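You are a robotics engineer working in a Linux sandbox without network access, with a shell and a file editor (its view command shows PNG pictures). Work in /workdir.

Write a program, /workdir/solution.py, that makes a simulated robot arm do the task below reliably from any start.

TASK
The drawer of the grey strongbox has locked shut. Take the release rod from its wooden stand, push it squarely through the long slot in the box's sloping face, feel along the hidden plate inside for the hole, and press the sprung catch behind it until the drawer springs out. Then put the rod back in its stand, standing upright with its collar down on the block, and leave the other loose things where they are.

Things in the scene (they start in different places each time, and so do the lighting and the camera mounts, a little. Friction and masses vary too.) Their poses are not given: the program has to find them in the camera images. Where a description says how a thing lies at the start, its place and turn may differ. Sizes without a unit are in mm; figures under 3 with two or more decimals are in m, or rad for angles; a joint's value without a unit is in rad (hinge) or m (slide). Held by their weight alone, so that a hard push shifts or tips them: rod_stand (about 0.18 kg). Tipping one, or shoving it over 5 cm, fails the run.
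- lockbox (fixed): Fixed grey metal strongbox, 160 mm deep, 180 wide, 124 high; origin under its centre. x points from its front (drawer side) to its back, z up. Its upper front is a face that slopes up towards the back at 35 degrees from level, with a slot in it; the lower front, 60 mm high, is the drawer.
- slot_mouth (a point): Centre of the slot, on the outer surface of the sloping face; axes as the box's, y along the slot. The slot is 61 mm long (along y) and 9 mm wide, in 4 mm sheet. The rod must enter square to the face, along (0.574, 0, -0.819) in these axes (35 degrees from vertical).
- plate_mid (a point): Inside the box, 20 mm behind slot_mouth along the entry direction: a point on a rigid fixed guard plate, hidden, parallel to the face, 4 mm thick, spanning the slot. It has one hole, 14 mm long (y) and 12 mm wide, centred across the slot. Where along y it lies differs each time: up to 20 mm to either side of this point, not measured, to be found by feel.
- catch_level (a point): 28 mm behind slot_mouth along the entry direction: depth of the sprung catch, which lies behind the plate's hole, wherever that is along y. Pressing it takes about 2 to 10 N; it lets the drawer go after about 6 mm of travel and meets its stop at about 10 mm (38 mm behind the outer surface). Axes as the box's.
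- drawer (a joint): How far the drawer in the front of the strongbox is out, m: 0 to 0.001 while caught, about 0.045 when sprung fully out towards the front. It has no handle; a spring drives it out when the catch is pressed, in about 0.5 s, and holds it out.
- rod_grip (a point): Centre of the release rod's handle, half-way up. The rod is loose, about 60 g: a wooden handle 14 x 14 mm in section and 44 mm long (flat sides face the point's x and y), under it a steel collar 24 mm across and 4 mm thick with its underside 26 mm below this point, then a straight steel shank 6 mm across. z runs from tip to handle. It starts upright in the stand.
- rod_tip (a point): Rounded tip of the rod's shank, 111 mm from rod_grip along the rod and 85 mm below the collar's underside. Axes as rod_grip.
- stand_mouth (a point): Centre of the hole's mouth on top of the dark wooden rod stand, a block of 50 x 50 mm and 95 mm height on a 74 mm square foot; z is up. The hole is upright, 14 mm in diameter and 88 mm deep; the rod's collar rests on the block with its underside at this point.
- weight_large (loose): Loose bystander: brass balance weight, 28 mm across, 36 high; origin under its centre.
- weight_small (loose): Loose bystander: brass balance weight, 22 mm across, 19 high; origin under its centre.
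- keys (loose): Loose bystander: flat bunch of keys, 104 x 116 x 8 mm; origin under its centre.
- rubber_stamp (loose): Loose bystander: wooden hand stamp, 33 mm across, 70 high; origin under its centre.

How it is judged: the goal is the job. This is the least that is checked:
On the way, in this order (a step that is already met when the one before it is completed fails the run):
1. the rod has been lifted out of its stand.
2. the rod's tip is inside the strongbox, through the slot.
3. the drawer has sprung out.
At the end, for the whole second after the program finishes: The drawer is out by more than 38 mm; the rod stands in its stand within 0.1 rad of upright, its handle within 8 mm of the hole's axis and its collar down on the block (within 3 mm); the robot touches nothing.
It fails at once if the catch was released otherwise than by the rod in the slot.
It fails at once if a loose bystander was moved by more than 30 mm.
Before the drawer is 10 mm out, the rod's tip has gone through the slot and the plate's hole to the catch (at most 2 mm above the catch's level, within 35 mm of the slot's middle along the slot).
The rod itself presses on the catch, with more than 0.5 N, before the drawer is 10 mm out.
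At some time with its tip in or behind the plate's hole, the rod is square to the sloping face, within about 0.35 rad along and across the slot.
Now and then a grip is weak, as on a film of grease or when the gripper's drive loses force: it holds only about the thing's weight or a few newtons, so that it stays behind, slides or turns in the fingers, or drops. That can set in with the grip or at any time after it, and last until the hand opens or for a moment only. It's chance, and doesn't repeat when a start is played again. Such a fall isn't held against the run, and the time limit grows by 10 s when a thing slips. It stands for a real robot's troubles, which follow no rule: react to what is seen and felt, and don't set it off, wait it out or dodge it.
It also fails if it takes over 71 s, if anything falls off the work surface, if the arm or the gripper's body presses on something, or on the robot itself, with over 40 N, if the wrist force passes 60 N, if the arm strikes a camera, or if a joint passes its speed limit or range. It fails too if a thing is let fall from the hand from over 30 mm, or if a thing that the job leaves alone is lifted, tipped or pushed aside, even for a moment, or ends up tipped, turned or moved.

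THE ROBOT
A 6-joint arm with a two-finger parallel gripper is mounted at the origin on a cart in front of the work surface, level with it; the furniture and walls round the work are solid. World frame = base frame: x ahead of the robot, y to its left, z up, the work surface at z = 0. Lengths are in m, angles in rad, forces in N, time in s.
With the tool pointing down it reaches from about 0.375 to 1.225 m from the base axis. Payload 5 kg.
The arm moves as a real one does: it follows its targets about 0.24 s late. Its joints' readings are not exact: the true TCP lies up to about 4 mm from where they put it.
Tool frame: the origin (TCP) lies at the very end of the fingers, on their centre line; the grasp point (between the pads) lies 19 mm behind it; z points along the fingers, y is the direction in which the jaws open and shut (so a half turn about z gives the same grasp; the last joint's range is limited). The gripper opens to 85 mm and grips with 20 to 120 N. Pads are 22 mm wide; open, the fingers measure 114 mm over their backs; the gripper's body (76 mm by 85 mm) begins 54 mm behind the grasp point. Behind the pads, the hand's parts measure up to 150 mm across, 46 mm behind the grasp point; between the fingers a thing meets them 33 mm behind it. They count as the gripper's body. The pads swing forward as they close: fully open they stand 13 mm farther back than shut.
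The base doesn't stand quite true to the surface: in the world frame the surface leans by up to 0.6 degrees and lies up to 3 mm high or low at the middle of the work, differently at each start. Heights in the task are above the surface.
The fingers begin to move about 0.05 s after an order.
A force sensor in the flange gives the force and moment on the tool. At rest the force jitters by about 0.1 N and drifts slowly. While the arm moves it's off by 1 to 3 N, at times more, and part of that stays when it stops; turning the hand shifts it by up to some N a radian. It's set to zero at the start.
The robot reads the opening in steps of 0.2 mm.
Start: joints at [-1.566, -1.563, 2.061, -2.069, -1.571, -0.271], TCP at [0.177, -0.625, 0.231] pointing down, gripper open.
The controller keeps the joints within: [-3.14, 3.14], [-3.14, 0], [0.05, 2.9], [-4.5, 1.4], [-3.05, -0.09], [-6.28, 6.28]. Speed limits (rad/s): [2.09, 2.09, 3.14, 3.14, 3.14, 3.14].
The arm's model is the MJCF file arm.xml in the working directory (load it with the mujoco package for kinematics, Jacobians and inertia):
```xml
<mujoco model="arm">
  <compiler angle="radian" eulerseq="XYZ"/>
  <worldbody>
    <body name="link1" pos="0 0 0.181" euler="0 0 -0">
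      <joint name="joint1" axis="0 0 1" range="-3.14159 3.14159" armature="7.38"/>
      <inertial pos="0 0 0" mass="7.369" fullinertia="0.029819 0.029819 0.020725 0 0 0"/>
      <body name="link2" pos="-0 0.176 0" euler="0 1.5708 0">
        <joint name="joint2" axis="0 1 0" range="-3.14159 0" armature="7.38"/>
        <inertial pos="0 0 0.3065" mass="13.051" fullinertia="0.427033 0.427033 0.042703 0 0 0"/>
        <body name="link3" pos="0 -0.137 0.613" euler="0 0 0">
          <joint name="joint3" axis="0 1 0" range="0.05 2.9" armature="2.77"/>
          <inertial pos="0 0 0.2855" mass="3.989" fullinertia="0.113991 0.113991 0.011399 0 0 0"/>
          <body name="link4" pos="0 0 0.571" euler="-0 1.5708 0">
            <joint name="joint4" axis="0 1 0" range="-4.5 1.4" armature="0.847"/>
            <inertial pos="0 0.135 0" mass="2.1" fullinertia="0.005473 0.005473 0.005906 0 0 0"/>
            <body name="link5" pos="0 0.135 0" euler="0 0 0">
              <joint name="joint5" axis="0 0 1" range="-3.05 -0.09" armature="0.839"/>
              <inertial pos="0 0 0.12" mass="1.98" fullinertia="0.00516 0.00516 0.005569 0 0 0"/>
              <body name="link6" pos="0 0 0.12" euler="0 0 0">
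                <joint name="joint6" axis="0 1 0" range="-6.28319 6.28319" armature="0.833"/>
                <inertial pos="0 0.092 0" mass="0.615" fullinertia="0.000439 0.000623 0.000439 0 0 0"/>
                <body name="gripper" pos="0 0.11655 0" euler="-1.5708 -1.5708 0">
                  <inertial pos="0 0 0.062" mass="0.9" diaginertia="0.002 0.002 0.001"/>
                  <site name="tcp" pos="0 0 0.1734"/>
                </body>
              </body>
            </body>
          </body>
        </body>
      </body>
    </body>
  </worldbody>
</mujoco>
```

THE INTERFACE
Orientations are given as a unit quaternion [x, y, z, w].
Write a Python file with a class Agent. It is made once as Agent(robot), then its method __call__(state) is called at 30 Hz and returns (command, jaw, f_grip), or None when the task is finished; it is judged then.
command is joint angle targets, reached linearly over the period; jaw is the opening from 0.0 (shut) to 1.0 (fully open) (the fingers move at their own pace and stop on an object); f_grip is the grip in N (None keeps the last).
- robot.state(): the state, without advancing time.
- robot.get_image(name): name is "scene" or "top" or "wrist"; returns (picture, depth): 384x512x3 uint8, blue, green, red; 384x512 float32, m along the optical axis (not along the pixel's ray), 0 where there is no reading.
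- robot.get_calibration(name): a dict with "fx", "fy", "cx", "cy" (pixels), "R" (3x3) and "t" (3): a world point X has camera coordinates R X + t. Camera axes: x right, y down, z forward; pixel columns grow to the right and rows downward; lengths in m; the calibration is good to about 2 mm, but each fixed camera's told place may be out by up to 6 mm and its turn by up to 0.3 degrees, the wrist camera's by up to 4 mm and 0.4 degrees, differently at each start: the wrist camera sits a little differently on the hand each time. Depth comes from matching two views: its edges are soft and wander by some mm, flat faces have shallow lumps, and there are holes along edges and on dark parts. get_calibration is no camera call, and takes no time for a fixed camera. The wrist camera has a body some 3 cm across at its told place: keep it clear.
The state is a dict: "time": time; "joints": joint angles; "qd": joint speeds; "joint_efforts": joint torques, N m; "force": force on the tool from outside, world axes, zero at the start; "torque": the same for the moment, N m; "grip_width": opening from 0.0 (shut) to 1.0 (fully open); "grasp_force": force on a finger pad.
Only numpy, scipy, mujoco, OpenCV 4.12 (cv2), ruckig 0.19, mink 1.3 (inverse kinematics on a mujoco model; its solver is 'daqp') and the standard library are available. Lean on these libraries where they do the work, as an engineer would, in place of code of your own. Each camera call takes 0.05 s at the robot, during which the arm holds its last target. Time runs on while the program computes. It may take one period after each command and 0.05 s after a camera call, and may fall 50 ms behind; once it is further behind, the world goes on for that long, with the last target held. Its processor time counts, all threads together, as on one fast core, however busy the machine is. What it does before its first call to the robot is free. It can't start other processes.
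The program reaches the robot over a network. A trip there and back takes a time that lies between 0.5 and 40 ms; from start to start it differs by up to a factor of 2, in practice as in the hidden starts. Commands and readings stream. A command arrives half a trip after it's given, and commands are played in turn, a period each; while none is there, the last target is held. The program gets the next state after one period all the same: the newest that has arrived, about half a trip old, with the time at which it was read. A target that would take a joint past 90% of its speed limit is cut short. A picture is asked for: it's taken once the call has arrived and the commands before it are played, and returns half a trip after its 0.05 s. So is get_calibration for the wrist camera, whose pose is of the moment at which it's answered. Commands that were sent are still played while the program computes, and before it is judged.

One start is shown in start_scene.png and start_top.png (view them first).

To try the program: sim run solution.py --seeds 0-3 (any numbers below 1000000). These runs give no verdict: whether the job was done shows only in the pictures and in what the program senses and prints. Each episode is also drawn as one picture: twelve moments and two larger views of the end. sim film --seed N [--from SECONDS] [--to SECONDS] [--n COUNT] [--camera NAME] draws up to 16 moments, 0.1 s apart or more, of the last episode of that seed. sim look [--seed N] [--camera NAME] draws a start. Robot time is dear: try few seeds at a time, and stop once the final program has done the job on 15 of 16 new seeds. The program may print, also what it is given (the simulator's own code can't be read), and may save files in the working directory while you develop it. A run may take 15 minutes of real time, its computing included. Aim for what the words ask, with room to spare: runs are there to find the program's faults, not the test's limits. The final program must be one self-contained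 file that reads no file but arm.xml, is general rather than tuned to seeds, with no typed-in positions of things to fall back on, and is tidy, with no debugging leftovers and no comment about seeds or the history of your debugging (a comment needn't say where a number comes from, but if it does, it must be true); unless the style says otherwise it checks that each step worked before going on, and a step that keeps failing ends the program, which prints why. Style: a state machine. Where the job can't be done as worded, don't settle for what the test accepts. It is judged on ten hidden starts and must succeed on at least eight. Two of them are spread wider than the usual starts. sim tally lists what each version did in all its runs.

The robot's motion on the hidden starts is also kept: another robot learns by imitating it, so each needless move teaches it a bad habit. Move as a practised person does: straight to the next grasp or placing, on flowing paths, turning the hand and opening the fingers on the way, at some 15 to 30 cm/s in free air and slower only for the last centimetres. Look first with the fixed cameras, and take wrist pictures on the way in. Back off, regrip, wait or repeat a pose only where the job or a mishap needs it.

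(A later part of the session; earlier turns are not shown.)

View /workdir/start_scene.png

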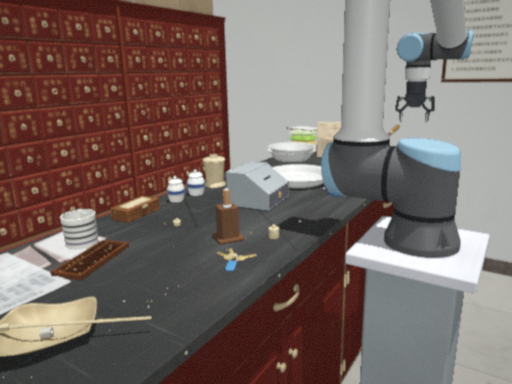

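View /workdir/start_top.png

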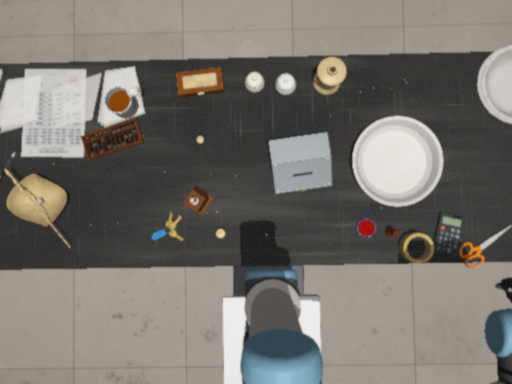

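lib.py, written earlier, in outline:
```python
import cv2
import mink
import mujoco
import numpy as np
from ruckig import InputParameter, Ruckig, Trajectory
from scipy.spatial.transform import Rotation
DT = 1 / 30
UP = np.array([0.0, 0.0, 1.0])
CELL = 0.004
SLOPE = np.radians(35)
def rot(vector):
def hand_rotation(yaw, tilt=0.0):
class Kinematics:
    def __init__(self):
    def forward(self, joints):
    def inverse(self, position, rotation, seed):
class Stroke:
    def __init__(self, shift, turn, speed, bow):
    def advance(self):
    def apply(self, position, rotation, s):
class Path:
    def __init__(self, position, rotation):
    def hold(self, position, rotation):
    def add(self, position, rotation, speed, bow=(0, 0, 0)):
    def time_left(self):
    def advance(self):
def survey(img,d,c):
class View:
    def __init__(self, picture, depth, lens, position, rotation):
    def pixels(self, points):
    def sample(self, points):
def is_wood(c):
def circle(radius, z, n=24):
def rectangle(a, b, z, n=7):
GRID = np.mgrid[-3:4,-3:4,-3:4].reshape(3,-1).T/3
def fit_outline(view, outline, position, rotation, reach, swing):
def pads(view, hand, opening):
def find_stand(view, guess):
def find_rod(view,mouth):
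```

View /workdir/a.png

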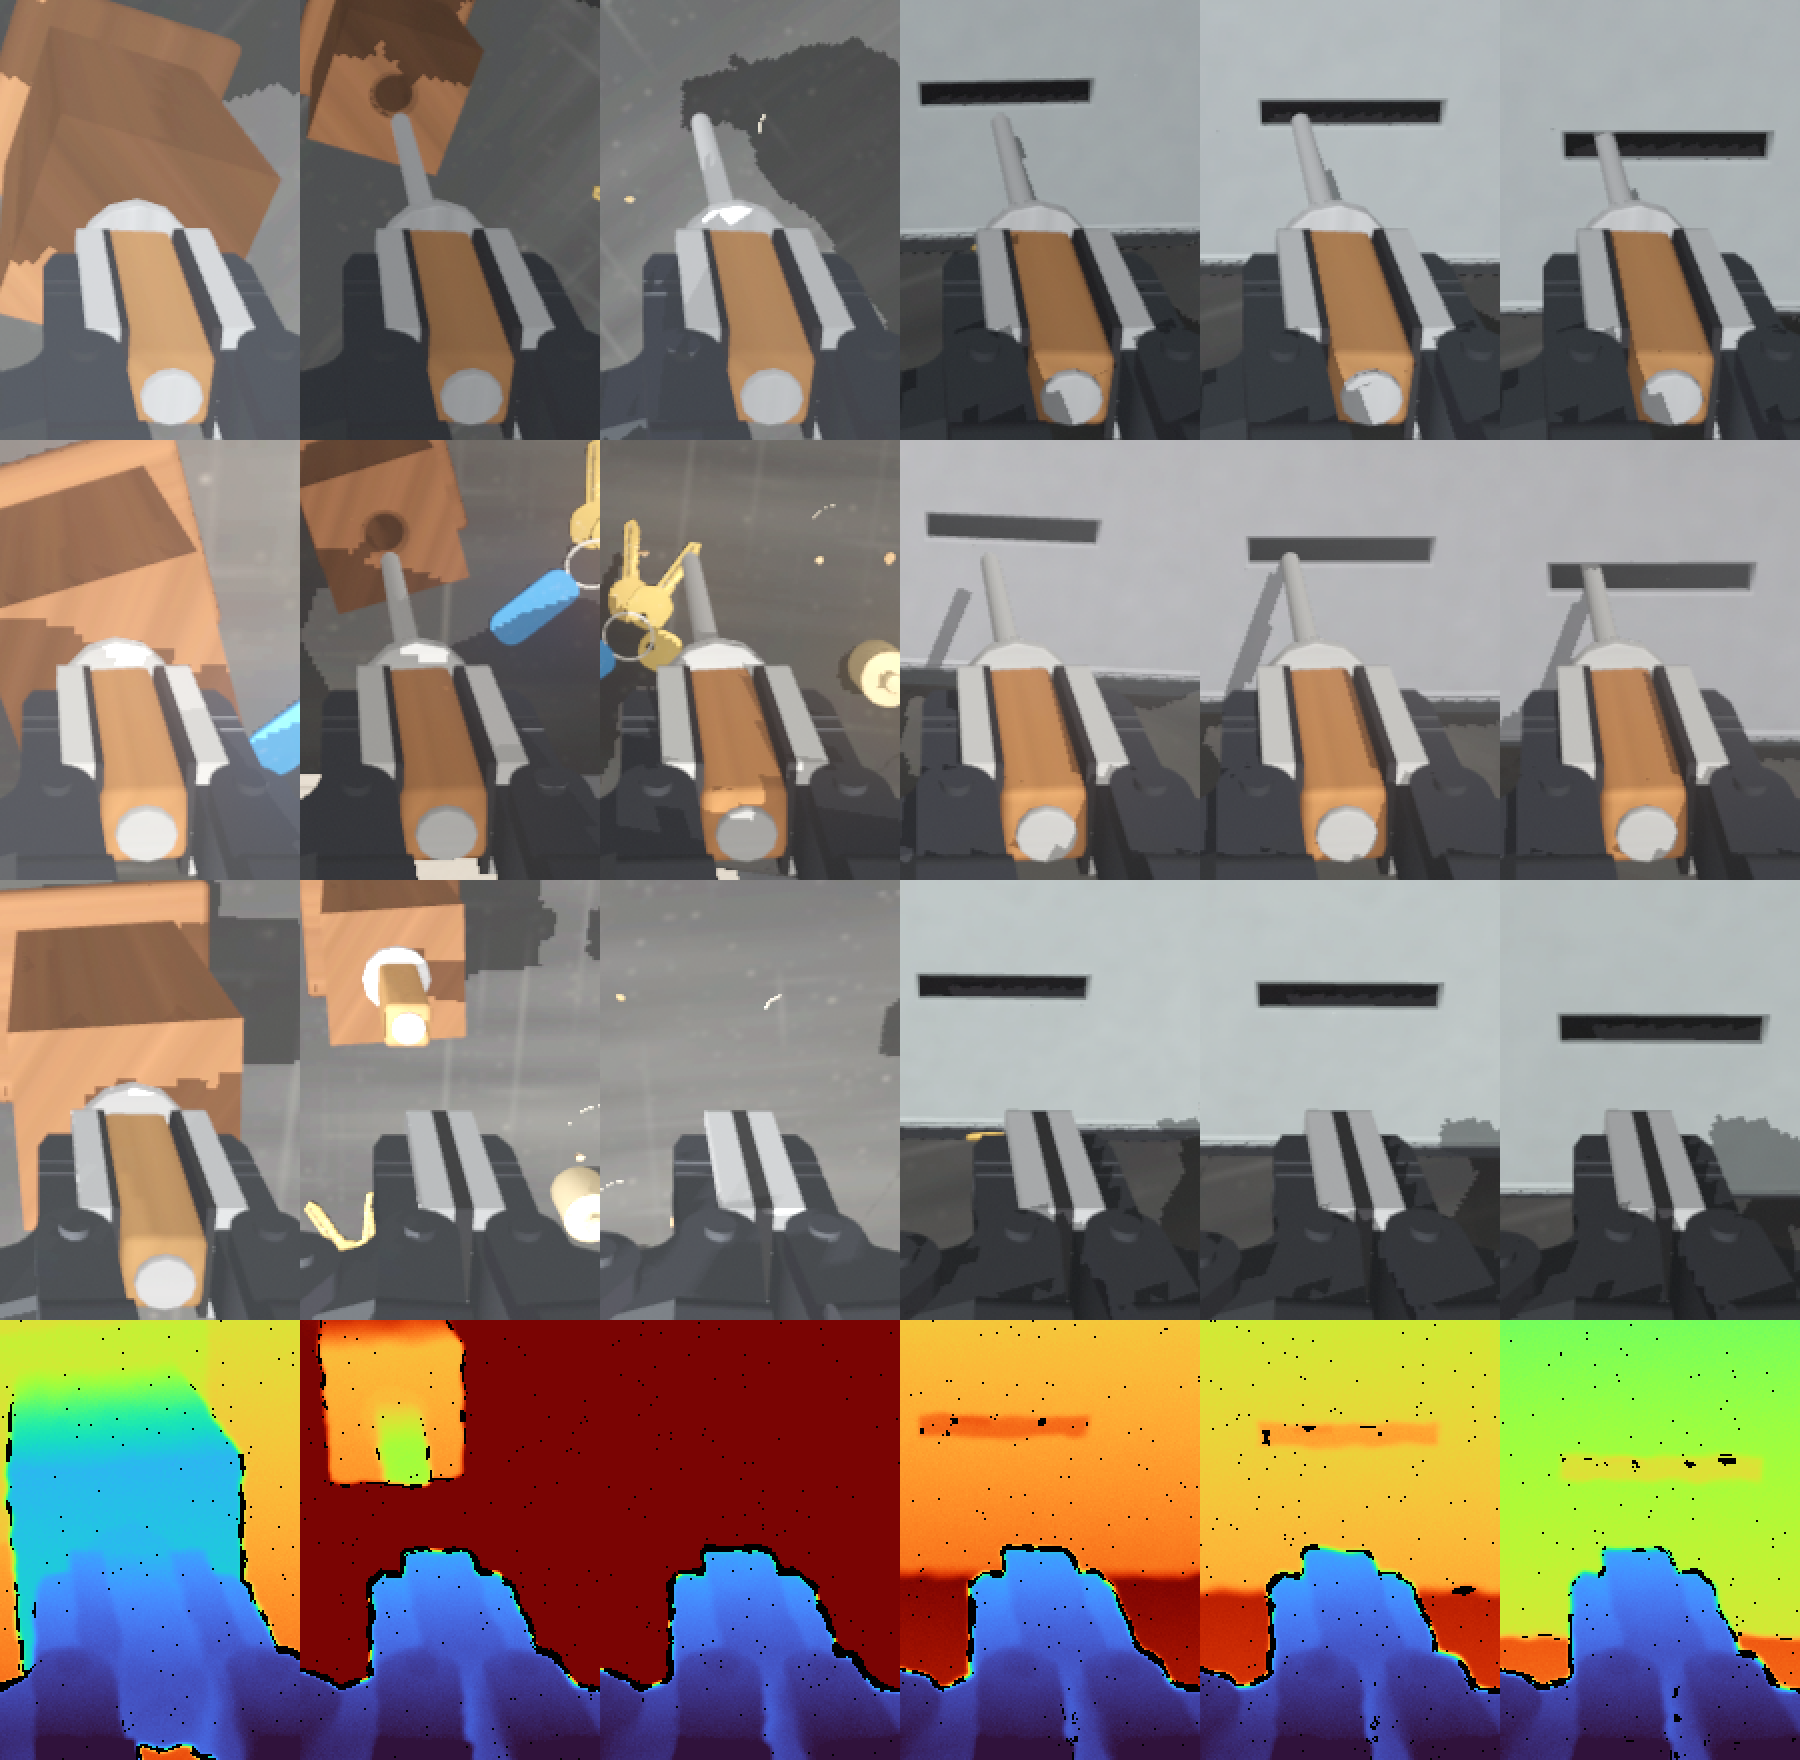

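```bash
cd /workdir; cat > v6.py <<'E'
import pickle,time
from lib import *
np.set_printoptions(precision=2,suppress=True,linewidth=170)
K=Kinematics();rows=[]
def dm(d):
    h=cv2.applyColorMap(np.clip((d-.1)/.2*255,0,255).astype('u1'),cv2.COLORMAP_TURBO);h[d==0]=0;return h
log,p=pickle.load(open(f'data/q_0.05275.pkl','rb'))
for st,q,tag in log[::2]:
    if tag in('close','lift'):print(tag,st['time'],K.forward(st['joints'])[0][2].round(4),st['force'],round(st['grip_width']*85,1),round(st['grasp_force'],1))
for k in '04864 04141'.split():
    log,p=pickle.load(open(f'data/q_0.{k}.pkl','rb'));slot,R=p.pop(6)
    cr=lambda x:cv2.resize(x[140:360,240:390],None,fx=2,fy=2,interpolation=0)
    rows.append(np.hstack([cr(dm(x[1])) for x in p[2:]]));r=[]
    for x in p[2:]:
        v=View(*x[:5]);T=(v.points-x[5])@x[6];m=(abs(T[:,1])<.002)&(abs(T[:,0])<.035)&(abs(T[:,2]-.03)<.085)
        im=np.zeros((700,300,3),'u1');im[:,150]=(0,90,0);im[230]=im[230+376]=(0,90,0);im[(T[m,2]*4000+230).astype(int),(T[m,0]*4000+150).astype(int)]=v.colours[m];r.append(im)
    rows.append(np.hstack(r))
cv2.imwrite('a.png',np.vstack(rows))
E
python v6.py
```

View /workdir/a.png

```text
close 6.8083 0.1055 [0.56 1.08 0.34] 46.8 0.0
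close 6.875 0.1053 [0.2  1.36 0.58] 46.8 0.0
close 6.9417 0.1052 [0.11 1.88 0.24] 39.8 0.0
close 7.0083 0.1051 [0.27 1.67 0.42] 29.8 0.0
close 7.075 0.1051 [0.26 1.73 0.32] 19.9 0.0
close 7.1417 0.1052 [0.8  2.33 1.26] 13.1 58.3
close 7.2083 0.1052 [-0.04  1.6   2.49] 13.1 58.3
close 7.275 0.1052 [-0.07  1.54  3.02] 13.1 58.3
close 7.3417 0.1052 [-0.43  1.99  1.73] 13.1 58.3
close 7.4083 0.1051 [-0.27  2.17  1.02] 13.8 13.6
close 7.475 0.1051 [-0.46  1.85  0.82] 14.0 2.7
close 7.5417 0.1051 [-0.18  1.97  0.42] 14.0 2.2
lift 7.6083 0.105 [0.21 2.24 0.96] 14.0 2.2
lift 7.7583 0.1051 [-0.24  1.72  0.61] 14.0 2.1
lift 7.825 0.1051 [-0.18  2.22  0.39] 14.0 2.1
lift 7.8917 0.1051 [-0.04  1.62 -0.05] 14.0 2.1
lift 7.9583 0.1055 [-0.32  1.62  0.34] 14.0 2.1
lift 8.025 0.1067 [-0.02  1.57 -0.23] 14.0 2.1
lift 8.0917 0.1092 [-0.65  1.92  0.01] 14.0 2.1
lift 8.1583 0.1135 [-0.27  1.43 -1.18] 14.0 1.8
lift 8.225 0.1199 [-0.88  0.45 -1.46] 14.0 1.4
lift 8.2917 0.1282 [-0.48  2.18 -1.6 ] 13.8 1.8
lift 8.3583 0.1383 [-1.08  1.38 -1.18] 13.8 2.1
lift 8.425 0.1496 [ 0.78  0.83 -0.45] 10.8 0.0
lift 8.4917 0.1614 [ 0.4   0.18 -1.36] 0.9 0.0
lift 8.5583 0.1731 [-0.26  1.54 -0.93] 0.0 0.0
lift 8.625 0.184 [-0.37  1.19 -0.2 ] 0.0 0.0
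lift 8.6917 0.1935 [-0.37  0.84 -0.37] 0.0 0.0
lift 8.7583 0.201 [-0.13  1.39 -0.5 ] 0.0 0.0
lift 8.825 0.2065 [-0.06  1.37  0.33] 0.0 0.0
lift 8.8917 0.2102 [-0.07  1.63 -0.14] 0.0 0.0
lift 8.9583 0.2125 [-0.58  1.88 -0.72] 0.0 0.0
lift 9.025 0.2139 [-0.82  0.97 -0.44] 0.0 0.0
```

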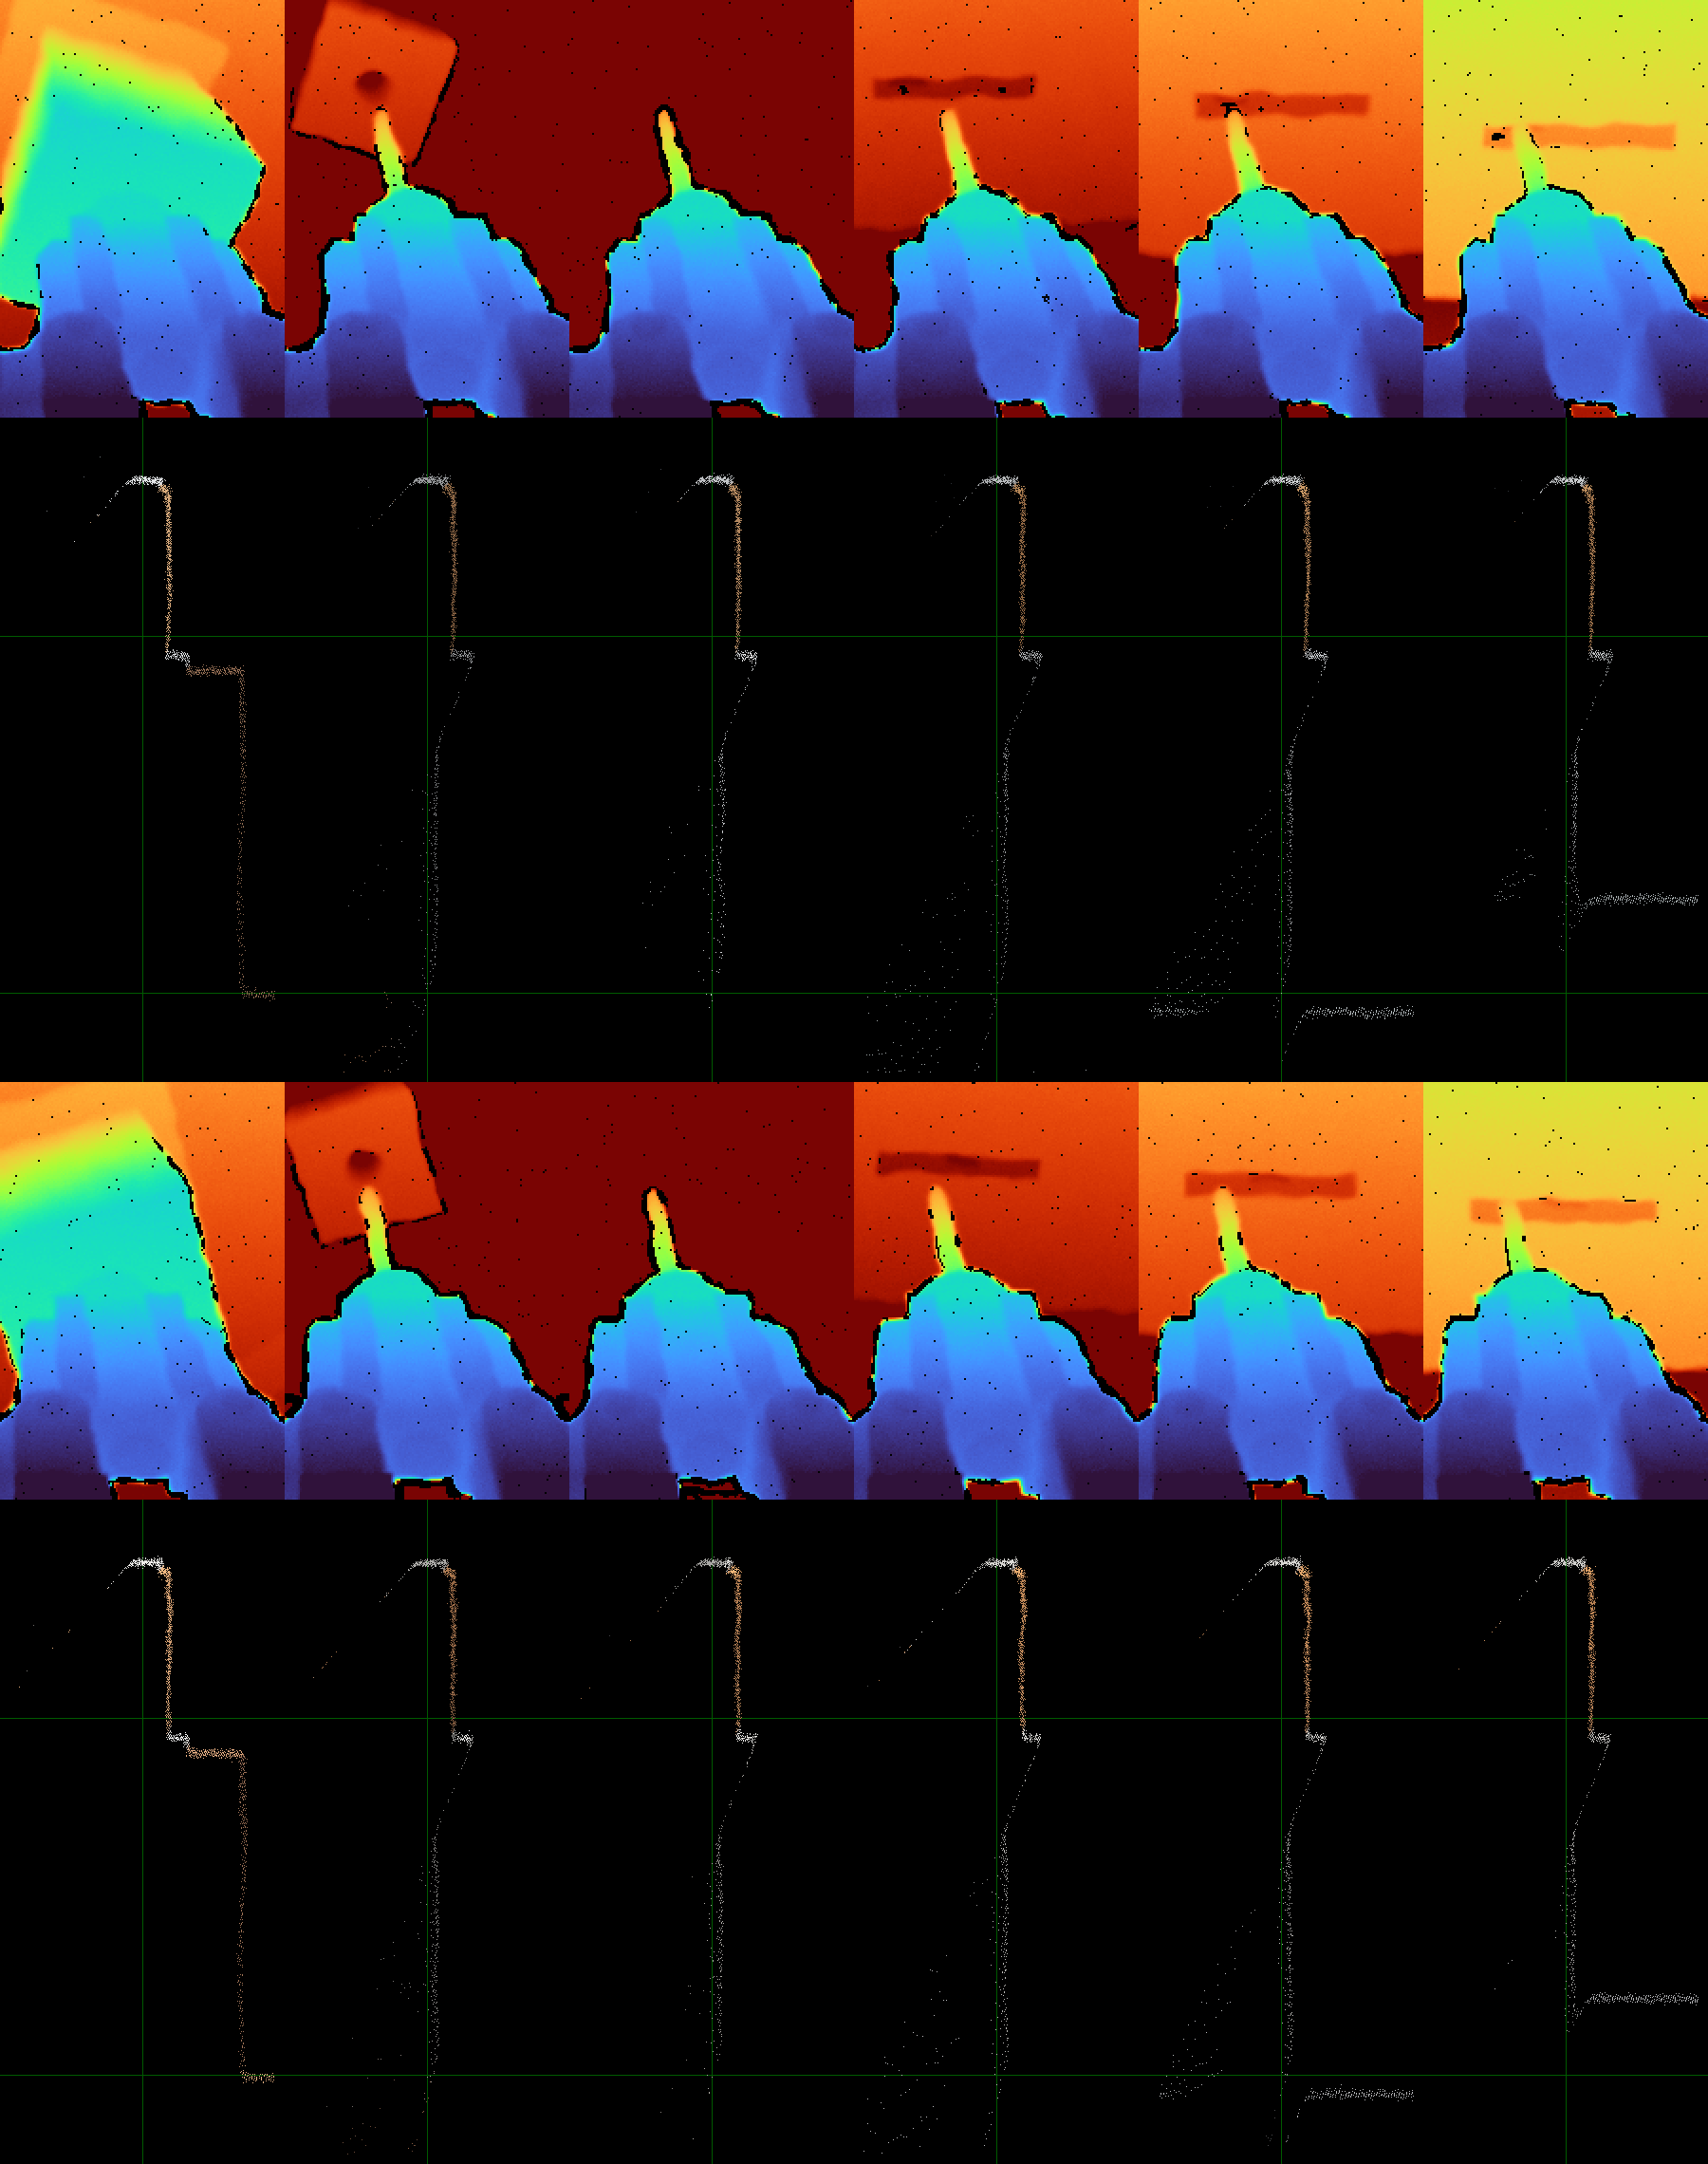

